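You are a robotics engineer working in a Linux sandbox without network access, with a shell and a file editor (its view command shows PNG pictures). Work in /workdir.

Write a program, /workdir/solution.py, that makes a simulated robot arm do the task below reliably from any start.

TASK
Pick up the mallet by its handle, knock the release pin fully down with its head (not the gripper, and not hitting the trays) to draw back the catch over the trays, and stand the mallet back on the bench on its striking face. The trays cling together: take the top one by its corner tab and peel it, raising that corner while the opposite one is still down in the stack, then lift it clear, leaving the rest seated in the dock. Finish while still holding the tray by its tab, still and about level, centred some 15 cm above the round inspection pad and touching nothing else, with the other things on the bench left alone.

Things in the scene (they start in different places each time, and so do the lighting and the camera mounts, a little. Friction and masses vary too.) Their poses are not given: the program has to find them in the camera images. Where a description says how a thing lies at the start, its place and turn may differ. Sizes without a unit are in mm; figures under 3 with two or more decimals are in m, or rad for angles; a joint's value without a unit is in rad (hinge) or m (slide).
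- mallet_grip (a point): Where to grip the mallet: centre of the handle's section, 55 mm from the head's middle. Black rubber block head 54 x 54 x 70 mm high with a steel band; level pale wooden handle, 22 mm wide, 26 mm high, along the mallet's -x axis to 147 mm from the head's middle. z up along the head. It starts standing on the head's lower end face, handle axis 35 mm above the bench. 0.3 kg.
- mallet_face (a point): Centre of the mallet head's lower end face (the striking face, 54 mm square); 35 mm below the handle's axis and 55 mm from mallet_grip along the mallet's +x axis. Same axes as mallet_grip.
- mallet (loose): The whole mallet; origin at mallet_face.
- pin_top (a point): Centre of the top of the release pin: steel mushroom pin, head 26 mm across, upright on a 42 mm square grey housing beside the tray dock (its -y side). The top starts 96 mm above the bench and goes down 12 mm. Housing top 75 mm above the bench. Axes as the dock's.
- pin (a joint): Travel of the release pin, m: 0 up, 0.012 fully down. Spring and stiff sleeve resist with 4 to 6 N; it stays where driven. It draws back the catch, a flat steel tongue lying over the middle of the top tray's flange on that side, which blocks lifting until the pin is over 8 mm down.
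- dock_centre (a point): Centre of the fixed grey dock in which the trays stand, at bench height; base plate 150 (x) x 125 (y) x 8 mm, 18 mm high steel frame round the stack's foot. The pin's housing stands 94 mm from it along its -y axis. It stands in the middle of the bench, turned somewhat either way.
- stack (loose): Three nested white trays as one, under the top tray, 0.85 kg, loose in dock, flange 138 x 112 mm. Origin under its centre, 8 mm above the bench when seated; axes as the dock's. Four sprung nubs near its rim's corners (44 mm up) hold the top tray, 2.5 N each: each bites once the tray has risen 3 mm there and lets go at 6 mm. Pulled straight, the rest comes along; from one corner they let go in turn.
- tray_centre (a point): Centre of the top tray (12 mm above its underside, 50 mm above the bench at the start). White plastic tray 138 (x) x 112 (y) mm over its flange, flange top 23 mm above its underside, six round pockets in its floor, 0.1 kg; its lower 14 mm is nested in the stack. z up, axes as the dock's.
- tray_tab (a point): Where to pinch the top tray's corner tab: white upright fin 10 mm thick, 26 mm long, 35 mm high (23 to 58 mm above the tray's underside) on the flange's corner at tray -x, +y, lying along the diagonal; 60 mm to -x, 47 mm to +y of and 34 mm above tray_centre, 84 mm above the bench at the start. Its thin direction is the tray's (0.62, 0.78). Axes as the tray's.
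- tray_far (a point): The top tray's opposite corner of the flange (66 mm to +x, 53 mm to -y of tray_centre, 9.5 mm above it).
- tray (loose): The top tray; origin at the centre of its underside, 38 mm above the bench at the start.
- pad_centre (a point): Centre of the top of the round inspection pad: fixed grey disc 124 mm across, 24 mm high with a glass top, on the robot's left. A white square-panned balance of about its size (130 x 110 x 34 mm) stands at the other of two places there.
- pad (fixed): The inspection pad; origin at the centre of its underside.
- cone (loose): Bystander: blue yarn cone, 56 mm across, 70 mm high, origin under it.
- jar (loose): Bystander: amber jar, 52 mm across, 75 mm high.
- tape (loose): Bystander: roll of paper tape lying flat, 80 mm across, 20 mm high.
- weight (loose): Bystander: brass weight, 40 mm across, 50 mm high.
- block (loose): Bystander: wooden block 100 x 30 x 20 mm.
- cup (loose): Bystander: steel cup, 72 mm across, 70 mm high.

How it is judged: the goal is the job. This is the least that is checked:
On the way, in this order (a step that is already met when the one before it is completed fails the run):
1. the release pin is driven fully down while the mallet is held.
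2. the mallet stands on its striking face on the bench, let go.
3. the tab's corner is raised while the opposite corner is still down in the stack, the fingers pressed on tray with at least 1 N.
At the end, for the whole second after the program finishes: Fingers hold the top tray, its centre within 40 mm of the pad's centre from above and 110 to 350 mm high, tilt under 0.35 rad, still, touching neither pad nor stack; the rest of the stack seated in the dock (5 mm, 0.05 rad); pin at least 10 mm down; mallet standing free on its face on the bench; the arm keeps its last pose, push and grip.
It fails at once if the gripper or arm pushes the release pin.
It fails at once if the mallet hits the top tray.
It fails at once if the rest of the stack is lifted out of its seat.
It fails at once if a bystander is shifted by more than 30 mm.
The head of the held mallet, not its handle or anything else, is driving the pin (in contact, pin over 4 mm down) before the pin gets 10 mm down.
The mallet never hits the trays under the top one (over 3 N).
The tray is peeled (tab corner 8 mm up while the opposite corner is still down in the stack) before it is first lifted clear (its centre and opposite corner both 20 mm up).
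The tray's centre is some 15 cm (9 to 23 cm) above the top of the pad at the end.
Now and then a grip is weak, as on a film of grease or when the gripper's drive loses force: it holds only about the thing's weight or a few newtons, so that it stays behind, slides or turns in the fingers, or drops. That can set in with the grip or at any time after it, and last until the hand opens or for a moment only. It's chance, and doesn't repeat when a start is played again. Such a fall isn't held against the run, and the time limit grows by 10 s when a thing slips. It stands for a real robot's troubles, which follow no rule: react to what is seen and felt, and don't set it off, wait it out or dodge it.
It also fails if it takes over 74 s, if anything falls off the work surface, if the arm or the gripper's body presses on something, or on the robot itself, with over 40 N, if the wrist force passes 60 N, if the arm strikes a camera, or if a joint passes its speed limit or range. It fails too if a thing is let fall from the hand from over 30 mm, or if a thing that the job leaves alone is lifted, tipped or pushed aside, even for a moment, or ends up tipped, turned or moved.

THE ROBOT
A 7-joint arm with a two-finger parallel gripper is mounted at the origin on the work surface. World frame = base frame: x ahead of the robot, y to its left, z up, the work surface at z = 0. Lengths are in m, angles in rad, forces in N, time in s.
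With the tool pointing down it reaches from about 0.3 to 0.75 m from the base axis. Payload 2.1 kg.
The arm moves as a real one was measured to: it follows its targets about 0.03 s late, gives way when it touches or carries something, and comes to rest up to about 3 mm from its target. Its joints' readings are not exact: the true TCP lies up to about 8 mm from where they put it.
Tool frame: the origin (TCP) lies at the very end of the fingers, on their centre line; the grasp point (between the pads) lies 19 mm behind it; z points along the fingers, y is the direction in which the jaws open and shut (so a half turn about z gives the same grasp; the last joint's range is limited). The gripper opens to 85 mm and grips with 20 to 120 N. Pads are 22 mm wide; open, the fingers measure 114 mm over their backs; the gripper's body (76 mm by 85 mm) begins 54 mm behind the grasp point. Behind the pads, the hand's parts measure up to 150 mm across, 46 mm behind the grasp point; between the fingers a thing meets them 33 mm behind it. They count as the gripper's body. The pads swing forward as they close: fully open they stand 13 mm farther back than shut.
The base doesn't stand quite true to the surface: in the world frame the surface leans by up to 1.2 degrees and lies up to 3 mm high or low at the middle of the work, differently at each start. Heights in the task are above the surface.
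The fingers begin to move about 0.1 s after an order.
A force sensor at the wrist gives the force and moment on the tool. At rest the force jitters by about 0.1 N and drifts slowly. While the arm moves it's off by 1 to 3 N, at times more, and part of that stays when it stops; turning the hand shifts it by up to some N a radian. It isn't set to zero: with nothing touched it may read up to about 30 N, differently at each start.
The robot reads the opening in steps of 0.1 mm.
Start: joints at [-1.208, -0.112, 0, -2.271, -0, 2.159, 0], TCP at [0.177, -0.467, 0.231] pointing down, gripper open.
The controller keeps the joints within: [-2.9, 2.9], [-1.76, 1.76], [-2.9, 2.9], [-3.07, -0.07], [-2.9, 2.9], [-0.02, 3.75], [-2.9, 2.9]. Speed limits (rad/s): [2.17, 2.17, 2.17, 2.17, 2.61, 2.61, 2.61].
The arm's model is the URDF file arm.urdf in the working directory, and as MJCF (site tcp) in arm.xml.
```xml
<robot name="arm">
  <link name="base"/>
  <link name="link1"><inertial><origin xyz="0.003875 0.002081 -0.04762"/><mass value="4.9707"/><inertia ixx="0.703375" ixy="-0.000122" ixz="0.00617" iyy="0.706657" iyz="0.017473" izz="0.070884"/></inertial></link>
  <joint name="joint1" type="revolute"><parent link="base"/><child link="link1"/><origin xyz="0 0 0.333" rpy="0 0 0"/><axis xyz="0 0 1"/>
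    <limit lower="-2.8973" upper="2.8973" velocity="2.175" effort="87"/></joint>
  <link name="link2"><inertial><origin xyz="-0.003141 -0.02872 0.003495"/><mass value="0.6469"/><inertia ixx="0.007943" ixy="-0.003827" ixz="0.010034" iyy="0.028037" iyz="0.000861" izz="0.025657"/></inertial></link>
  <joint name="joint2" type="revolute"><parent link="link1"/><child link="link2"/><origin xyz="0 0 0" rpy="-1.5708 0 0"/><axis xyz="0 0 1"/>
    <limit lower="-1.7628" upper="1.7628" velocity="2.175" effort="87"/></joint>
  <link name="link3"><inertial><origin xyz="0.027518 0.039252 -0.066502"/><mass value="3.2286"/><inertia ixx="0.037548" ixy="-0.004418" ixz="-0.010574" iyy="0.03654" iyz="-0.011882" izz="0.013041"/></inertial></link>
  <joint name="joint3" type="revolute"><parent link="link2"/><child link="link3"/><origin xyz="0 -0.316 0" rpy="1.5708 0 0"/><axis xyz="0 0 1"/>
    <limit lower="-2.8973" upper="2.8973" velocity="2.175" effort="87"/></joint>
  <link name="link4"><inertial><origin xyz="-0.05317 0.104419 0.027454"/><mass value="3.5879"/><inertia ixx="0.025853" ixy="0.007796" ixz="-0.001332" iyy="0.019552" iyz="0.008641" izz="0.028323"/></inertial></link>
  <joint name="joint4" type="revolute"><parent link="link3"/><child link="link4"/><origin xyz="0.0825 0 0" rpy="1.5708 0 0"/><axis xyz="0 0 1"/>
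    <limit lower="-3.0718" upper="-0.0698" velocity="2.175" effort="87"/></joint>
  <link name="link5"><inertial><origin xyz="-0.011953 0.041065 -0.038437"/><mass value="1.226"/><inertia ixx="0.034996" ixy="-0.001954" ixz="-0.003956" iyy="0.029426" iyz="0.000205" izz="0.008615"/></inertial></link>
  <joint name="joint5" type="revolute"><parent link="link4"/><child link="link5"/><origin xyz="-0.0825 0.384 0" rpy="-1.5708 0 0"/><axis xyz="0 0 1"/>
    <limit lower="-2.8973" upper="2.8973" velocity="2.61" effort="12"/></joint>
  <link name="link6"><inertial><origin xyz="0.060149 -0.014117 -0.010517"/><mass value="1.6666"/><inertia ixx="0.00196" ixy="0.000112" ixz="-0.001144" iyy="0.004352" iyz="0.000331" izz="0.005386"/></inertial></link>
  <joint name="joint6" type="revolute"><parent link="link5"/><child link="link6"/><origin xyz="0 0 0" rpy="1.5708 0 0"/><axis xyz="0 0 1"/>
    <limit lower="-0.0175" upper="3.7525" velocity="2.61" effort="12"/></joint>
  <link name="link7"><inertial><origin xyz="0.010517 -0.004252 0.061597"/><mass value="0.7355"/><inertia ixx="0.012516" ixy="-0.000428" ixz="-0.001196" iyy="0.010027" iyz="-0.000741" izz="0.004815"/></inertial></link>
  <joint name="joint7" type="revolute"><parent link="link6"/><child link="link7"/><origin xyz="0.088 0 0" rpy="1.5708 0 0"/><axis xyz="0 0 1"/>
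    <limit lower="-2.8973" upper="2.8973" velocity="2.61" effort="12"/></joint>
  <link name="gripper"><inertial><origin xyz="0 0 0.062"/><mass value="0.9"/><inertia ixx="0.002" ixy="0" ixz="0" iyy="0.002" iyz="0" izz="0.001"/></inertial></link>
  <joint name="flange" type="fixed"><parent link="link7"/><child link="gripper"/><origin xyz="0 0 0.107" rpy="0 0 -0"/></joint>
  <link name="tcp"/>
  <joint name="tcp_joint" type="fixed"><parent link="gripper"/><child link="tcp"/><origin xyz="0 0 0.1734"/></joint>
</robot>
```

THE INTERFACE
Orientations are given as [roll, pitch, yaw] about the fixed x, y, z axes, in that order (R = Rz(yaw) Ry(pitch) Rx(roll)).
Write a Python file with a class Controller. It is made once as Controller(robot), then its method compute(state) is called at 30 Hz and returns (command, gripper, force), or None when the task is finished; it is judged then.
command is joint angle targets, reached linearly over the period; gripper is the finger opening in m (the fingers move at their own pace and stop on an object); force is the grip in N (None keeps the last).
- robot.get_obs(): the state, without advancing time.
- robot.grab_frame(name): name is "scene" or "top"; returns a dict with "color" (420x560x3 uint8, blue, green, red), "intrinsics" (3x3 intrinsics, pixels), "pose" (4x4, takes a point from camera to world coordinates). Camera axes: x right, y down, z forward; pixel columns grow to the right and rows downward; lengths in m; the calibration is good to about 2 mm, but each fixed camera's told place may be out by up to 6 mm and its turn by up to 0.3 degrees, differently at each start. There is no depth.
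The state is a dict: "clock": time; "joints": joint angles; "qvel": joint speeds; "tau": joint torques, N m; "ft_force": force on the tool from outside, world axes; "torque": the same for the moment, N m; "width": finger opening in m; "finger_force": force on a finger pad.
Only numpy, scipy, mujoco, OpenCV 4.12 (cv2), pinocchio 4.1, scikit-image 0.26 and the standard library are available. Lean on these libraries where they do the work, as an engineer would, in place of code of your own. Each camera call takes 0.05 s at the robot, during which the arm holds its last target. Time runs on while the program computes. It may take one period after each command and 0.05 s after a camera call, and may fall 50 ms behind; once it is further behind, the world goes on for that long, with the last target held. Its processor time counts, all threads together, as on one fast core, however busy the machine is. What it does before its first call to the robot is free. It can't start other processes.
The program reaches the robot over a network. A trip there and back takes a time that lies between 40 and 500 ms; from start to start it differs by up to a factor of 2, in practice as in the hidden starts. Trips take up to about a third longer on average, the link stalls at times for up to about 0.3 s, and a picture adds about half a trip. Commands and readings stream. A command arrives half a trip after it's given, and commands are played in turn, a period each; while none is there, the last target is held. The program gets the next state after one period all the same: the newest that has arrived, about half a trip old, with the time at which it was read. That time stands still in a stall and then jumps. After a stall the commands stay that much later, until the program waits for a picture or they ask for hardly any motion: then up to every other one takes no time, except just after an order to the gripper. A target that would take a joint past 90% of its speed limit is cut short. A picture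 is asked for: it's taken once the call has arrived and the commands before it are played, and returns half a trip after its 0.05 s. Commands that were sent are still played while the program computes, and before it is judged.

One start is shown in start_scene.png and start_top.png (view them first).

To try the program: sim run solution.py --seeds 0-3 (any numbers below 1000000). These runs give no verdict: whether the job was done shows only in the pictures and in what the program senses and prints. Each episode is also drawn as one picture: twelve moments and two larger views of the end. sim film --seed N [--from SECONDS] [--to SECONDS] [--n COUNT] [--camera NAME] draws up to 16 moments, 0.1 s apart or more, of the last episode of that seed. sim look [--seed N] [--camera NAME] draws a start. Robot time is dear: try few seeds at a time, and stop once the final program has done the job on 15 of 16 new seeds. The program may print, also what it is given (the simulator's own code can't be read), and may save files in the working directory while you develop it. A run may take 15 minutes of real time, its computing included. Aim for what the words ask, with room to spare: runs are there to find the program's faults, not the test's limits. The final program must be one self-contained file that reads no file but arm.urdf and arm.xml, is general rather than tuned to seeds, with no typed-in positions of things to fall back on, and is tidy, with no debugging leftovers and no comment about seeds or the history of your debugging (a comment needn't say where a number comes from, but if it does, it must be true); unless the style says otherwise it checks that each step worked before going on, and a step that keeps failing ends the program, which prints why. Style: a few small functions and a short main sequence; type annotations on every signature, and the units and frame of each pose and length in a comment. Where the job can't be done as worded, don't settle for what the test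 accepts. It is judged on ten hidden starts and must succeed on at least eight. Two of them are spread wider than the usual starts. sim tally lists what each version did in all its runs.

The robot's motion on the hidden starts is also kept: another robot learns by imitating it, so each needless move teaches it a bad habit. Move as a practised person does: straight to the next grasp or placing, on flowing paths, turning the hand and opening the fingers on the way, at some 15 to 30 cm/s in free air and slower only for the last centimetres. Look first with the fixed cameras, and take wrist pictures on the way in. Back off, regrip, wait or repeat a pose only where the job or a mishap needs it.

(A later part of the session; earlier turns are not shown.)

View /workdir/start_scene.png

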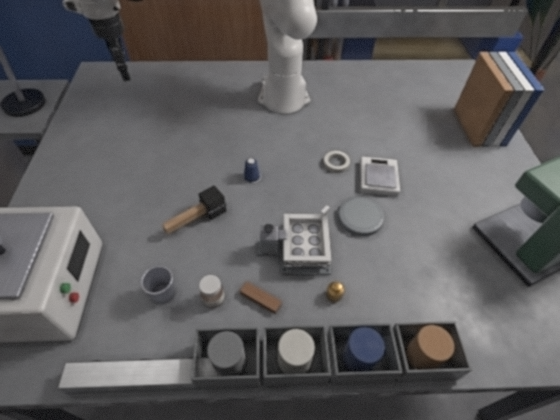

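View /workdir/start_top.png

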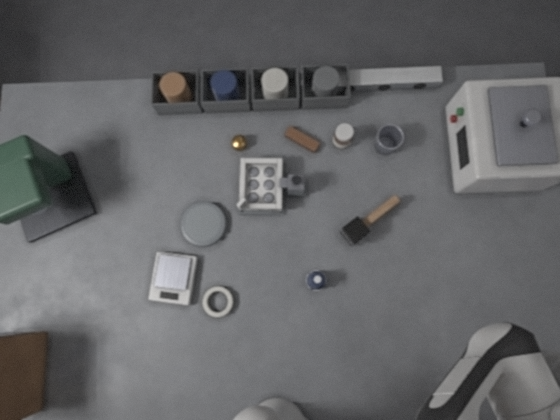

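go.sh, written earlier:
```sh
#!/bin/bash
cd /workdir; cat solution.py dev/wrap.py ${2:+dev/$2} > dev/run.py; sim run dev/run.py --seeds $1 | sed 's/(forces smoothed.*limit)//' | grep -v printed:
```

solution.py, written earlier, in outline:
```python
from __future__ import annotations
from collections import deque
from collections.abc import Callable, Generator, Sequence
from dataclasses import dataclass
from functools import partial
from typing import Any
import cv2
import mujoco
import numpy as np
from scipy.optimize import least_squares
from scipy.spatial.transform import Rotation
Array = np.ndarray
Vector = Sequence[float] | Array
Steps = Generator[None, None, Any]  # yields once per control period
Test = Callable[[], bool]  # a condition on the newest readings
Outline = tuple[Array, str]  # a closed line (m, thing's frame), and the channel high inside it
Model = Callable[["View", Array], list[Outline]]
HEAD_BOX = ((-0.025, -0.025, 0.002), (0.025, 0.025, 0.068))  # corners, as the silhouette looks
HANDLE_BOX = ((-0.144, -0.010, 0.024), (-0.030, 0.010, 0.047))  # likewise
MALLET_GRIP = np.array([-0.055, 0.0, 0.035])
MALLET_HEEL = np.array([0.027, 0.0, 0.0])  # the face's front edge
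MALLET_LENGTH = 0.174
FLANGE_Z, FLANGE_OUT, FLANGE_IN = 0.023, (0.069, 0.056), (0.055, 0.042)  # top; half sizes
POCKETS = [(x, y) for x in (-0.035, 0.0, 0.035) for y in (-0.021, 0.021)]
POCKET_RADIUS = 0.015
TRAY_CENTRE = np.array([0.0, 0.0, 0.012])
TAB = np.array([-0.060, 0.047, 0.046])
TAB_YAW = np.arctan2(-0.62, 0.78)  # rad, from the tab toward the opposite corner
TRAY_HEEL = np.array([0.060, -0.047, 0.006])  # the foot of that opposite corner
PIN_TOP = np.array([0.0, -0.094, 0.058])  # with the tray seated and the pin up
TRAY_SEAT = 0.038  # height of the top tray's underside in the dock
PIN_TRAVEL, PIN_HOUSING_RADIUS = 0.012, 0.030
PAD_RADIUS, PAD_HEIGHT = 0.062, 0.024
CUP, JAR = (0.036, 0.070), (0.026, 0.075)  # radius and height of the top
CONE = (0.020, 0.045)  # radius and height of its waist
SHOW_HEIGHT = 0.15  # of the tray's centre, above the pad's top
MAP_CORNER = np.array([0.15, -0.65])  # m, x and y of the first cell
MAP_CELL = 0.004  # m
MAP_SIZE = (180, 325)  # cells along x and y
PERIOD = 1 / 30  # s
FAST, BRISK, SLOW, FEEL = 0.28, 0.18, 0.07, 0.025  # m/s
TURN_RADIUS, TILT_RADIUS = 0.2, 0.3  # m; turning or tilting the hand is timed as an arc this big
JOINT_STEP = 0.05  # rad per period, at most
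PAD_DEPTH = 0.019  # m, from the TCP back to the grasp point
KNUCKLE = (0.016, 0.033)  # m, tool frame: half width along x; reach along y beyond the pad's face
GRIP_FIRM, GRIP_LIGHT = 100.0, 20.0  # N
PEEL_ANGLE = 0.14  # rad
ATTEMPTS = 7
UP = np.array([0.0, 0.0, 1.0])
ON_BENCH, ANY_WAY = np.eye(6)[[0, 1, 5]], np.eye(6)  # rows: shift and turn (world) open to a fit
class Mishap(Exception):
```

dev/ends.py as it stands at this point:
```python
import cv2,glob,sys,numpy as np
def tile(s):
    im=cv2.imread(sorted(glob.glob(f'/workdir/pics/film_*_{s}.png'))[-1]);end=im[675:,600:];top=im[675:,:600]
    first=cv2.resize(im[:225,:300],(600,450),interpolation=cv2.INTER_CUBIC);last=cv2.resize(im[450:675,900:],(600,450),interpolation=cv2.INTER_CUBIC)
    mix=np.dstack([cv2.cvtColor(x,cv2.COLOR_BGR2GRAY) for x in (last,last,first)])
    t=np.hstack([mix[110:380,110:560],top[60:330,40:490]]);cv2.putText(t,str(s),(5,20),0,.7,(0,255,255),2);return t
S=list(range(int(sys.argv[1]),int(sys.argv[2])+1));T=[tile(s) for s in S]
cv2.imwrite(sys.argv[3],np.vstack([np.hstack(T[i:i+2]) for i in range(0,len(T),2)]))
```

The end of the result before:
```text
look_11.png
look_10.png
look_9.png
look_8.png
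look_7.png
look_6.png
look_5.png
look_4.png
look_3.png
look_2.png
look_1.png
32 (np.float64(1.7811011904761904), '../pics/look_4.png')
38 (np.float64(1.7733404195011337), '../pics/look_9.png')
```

```bash
cd /workdir; sim run solution.py --seeds 108,207,213 | sed 's/(forces smoothed.*limit)//' | grep -v -e printed: -e drawn; sim run solution.py --seeds 300-307 | sed 's/(forces smoothed.*limit)//' | grep -v -e printed: -e drawn;  sim run solution.py --seeds 308-315 | sed 's/(forces smoothed.*limit)//' | grep -v -e printed: -e drawn; sed -i 's/^S=list(range(int(sys.argv\[1\]),int(sys.argv\[2\])+1))/S=eval(sys.argv[1])/; s/sys.argv\[3\]/sys.argv[2]/' dev/ends.py; python dev/ends.py "[108,207,213,300,301,302,303,304,305,306]" dev/z.png; python dev/ends.py "[307,308,309,310,311,312,313,314,315,115]" dev/z2.png
```

View /workdir/dev/z.png

View /workdir/dev/z2.png

```text
seed 108: ran (19.3 s, 0.43 s of it while the program computed)
  peaks : {'wrist_N': 17.14, 'joint_speed': 0.39}
    Done: the tray is held level over the pad.
seed 207: ran (17.37 s, 0.24 s of it while the program computed)
  peaks : {'wrist_N': 15.54, 'joint_speed': 0.43}
    Done: the tray is held level over the pad.
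seed 213: ran (18.61 s, 0.35 s of it while the program computed)
  peaks : {'wrist_N': 14.94, 'joint_speed': 0.34}
    Done: the tray is held level over the pad.
3 run
seed 300: ran (18.91 s, 0.23 s of it while the program computed)
  peaks : {'wrist_N': 17.03, 'joint_speed': 0.35}
    Done: the tray is held level over the pad.
seed 301: ran (26.37 s, 0.28 s of it while the program computed)
  peaks : {'wrist_N': 16.84, 'joint_speed': 0.32}
    Tray: the grip went weak.
    Tray: the grip went weak.
    Done: the tray is held level over the pad.
seed 302: ran (19.89 s, 0.47 s of it while the program computed)
  peaks : {'wrist_N': 18.54, 'joint_speed': 0.43}
    Done: the tray is held level over the pad.
seed 303: ran (19.9 s, 0.55 s of it while the program computed)
  peaks : {'wrist_N': 21.5, 'joint_speed': 0.58}
    Done: the tray is held level over the pad.
seed 304: ran (24.24 s, 0.23 s of it while the program computed)
  peaks : {'wrist_N': 17.47, 'joint_speed': 0.65}
    Mallet: the grip went weak.
    Done: the tray is held level over the pad.
seed 305: ran (19.42 s, 0.21 s of it while the program computed)
  peaks : {'wrist_N': 11.75, 'joint_speed': 0.57}
    Done: the tray is held level over the pad.
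seed 306: ran (19.39 s, 0.45 s of it while the program computed)
  peaks : {'wrist_N': 23.06, 'joint_speed': 0.51}
    Done: the tray is held level over the pad.
seed 307: ran (18.86 s, 0.33 s of it while the program computed)
  peaks : {'wrist_N': 15.46, 'joint_speed': 0.48}
    Done: the tray is held level over the pad.
8 run
seed 308: ran (18.89 s, 0.28 s of it while the program computed)
  peaks : {'wrist_N': 16.24, 'joint_speed': 0.33}
    Done: the tray is held level over the pad.
seed 309: ran (22.06 s, 0.47 s of it while the program computed)
  peaks : {'wrist_N': 16.2, 'joint_speed': 0.32}
    Tray: the grip went weak.
    Done: the tray is held level over the pad.
seed 310: ran (19.77 s, 0.25 s of it while the program computed)
  peaks : {'wrist_N': 25.45, 'joint_speed': 0.37}
    Done: the tray is held level over the pad.
seed 311: ran (19.44 s, 0.28 s of it while the program computed)
  peaks : {'wrist_N': 16.37, 'joint_speed': 0.34}
    Done: the tray is held level over the pad.
seed 312: ran (24.51 s, 0.47 s of it while the program computed)
  peaks : {'wrist_N': 39.63, 'joint_speed': 0.5}
    Done: the tray is held level over the pad.
seed 313: ran (19.93 s, 0.27 s of it while the program computed)
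  peaks : {'wrist_N': 24.33, 'joint_speed': 0.31}
    Done: the tray is held level over the pad.
seed 314: ran (21.34 s, 0.46 s of it while the program computed)
  peaks : {'wrist_N': 18.06, 'joint_speed': 0.32}
    Done: the tray is held level over the pad.
seed 315: ran (22.57 s, 0.51 s of it while the program computed)
  peaks : {'wrist_N': 18.15, 'joint_speed': 0.39}
    Tray: the grip went weak.
    Done: the tray is held level over the pad.
8 run
```

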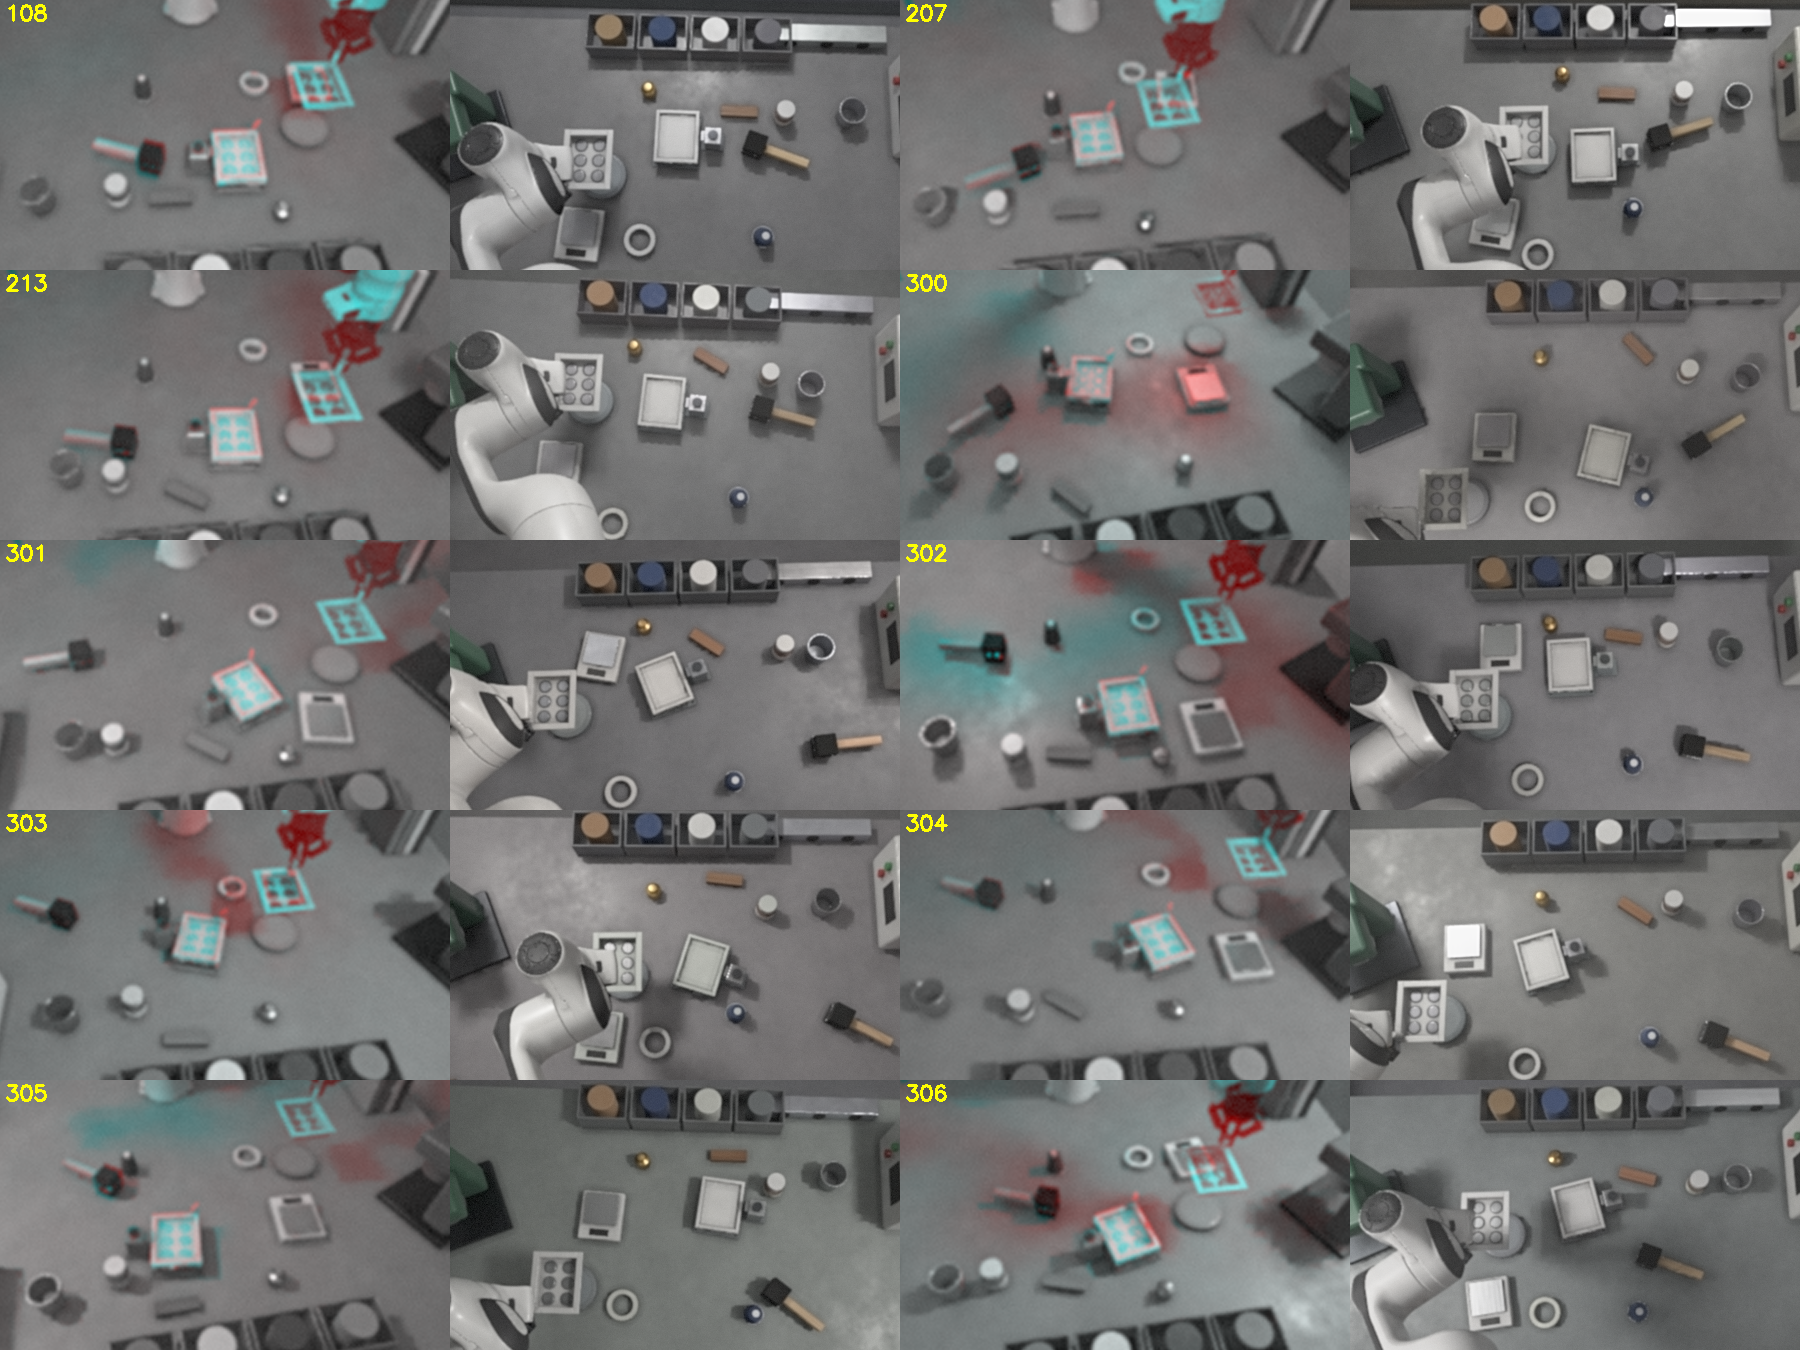

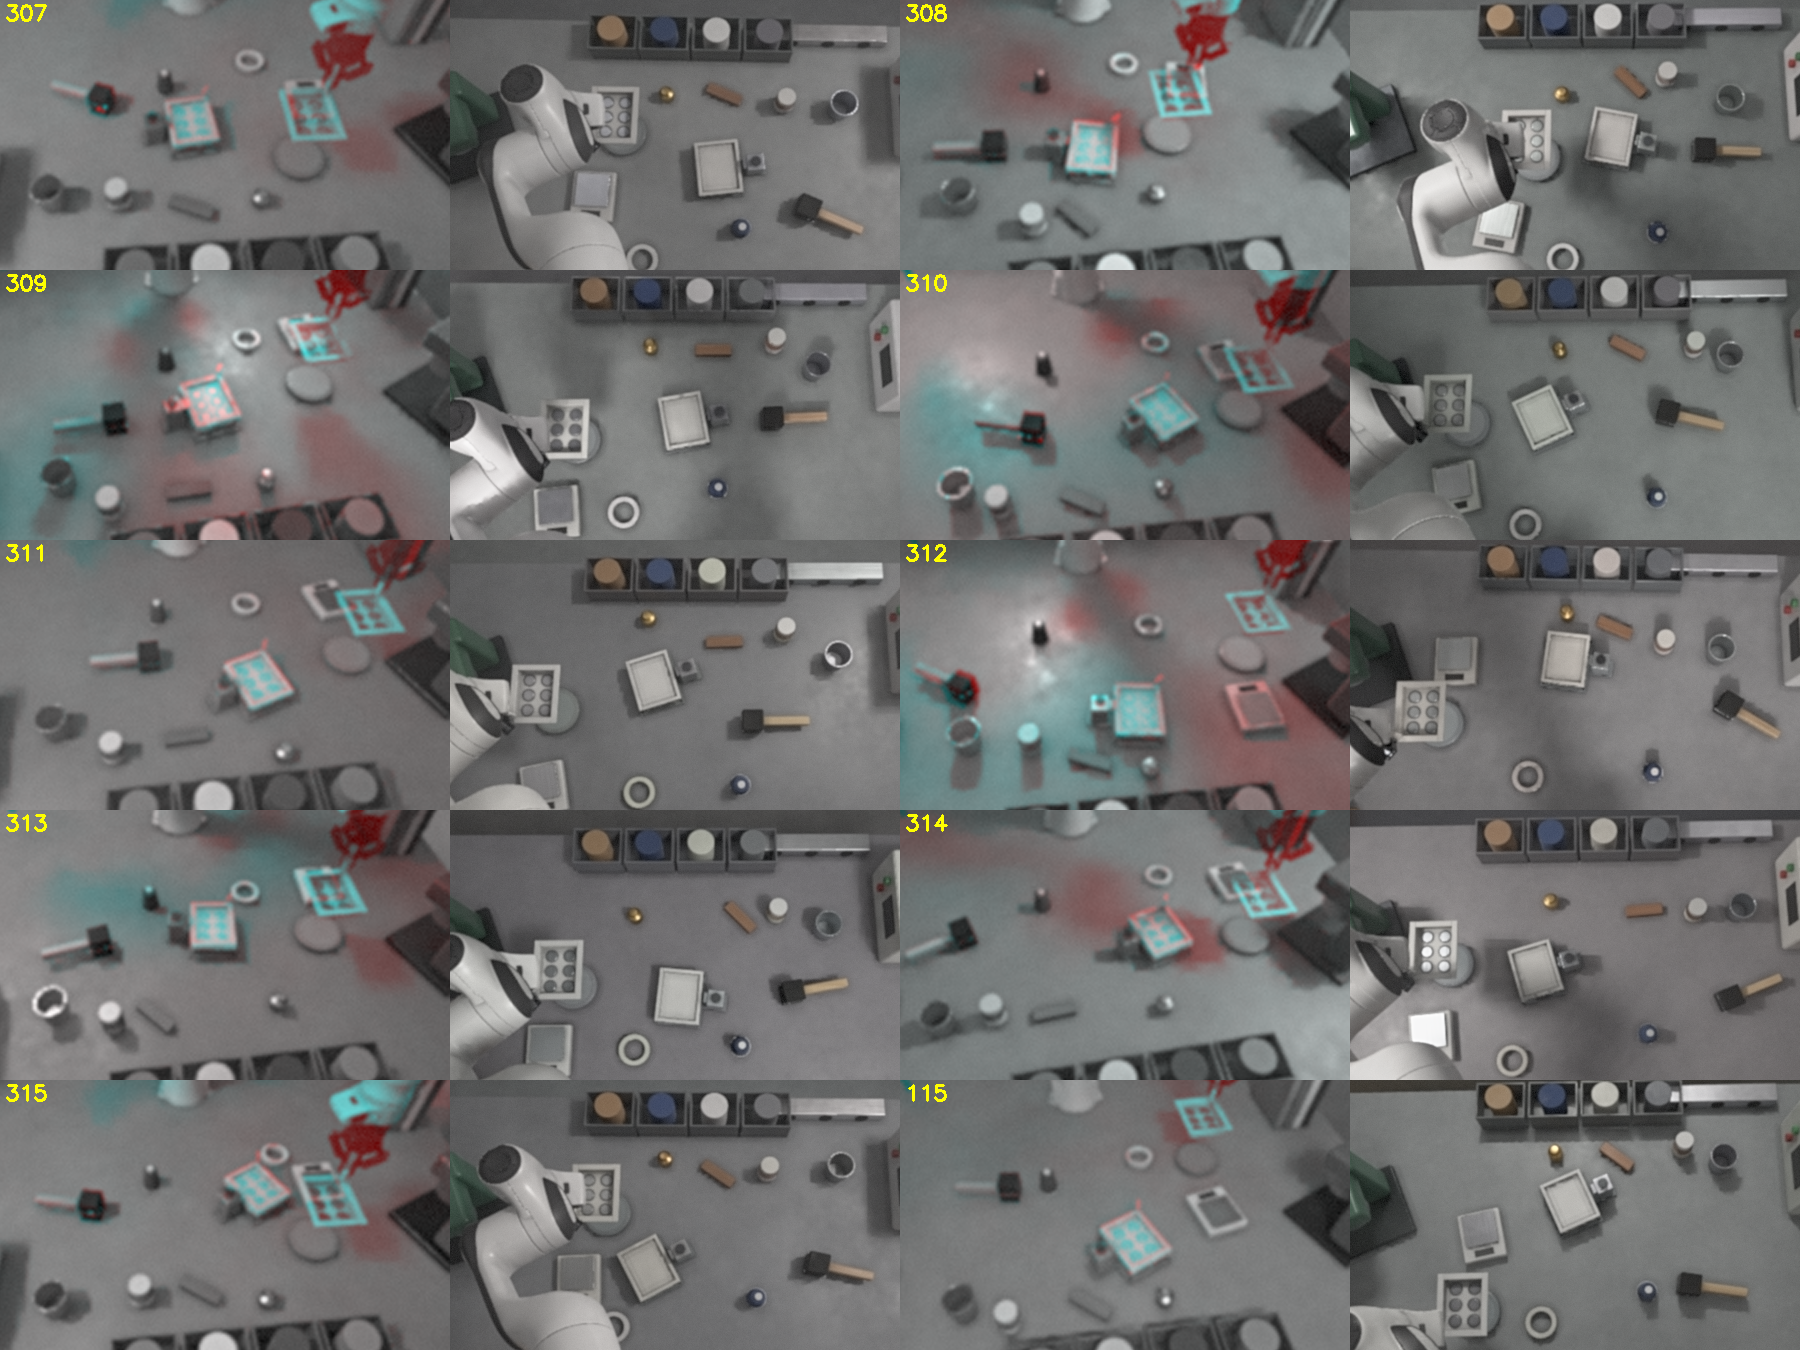

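```bash
cd /workdir/dev; ./go.sh 312; python plot.py $(ls -t data/log_* | head -1) 0 99 z.png; cat > p10.py <<'E'
import sys,pickle,os,glob;sys.path.insert(0,'..')
from solution import *
os.chdir('..')
class R:
    def __init__(s,fr): s.it=iter(fr)
    def grab_frame(s,n): return next(s.it)
ring=lambda v,p:[(rectangle(FLANGE_OUT,FLANGE_Z),'light')]
out=[]
for fn in sorted(glob.glob('dev/data/log_*'),key=os.path.getmtime)[12:]:
    L,fr=pickle.load(open(fn,'rb'))
    if fr[-1]['hand'][1,3]<.15: continue
    b=Bench(R(fr));V=[View(fr[-2],b.corrections['top'])];V0=[View(fr[0],b.corrections['top'])]
    p0=fit(ring,V0,b.tray);q,p=best_fit(ring,V,[shifted(b.tray,-.009*UP)]);o,r=difference(p0,p);out.append([q,*o[:2]*1e3,r[2]*1e3])
np.set_printoptions(precision=1,suppress=True);out=np.array(out);print(out[out[:,0]>.6][:,1:].T)
E
python p10.py
```

View /workdir/dev/z.png

```text
seed 312: ran (25.01 s, 0.4 s of it while the program computed)
  peaks : {'wrist_N': 42.07, 'joint_speed': 0.5}
      see mallet 8.2 True | 0.36 d7 r0.11 | 0.29 d25 r0.34
      again mallet 13.2 [-14.4  10.    0. ] [ 0.     0.    -0.011] share 0.52
      see tray 22.2 True | 0.79 d2 r0.01 | 0.32 d38 r0.26
    Done: the tray is held level over the pad.
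    /workdir/dev/data/log_940161563.pkl
seed 312 drawn, picture: /workdir/pics/film_141_312.png
1 run
[[ 0.6 -0.5  0.2 -0.3  0.4 -0.4  0.7 -0.3  0.7 -0.3 -0.7 -0.1 -0.4 -0.3
   0.1  0.2  0.3 -0.4 -0.   0.5 -0.6 -0.6 -0.4 -0.6 -0.4]
 [-1.  -0.7 -0.  -0.4 -0.9 -0.5 -1.  -0.  -0.4 -1.2 -0.5 -0.1 -0.6 -0.6
  -0.1 -0.7 -0.8 -1.  -0.7 -1.3 -0.2 -1.1 -0.8 -0.1 -0.5]
 [12.3 17.7 19.7 33.3 13.  15.7 10.  29.1 12.8 14.8 18.5 10.2 21.9 20.1
  10.5  9.4 12.5 22.3 19.4 11.3 27.6 26.8 25.7 27.  31.9]]
```

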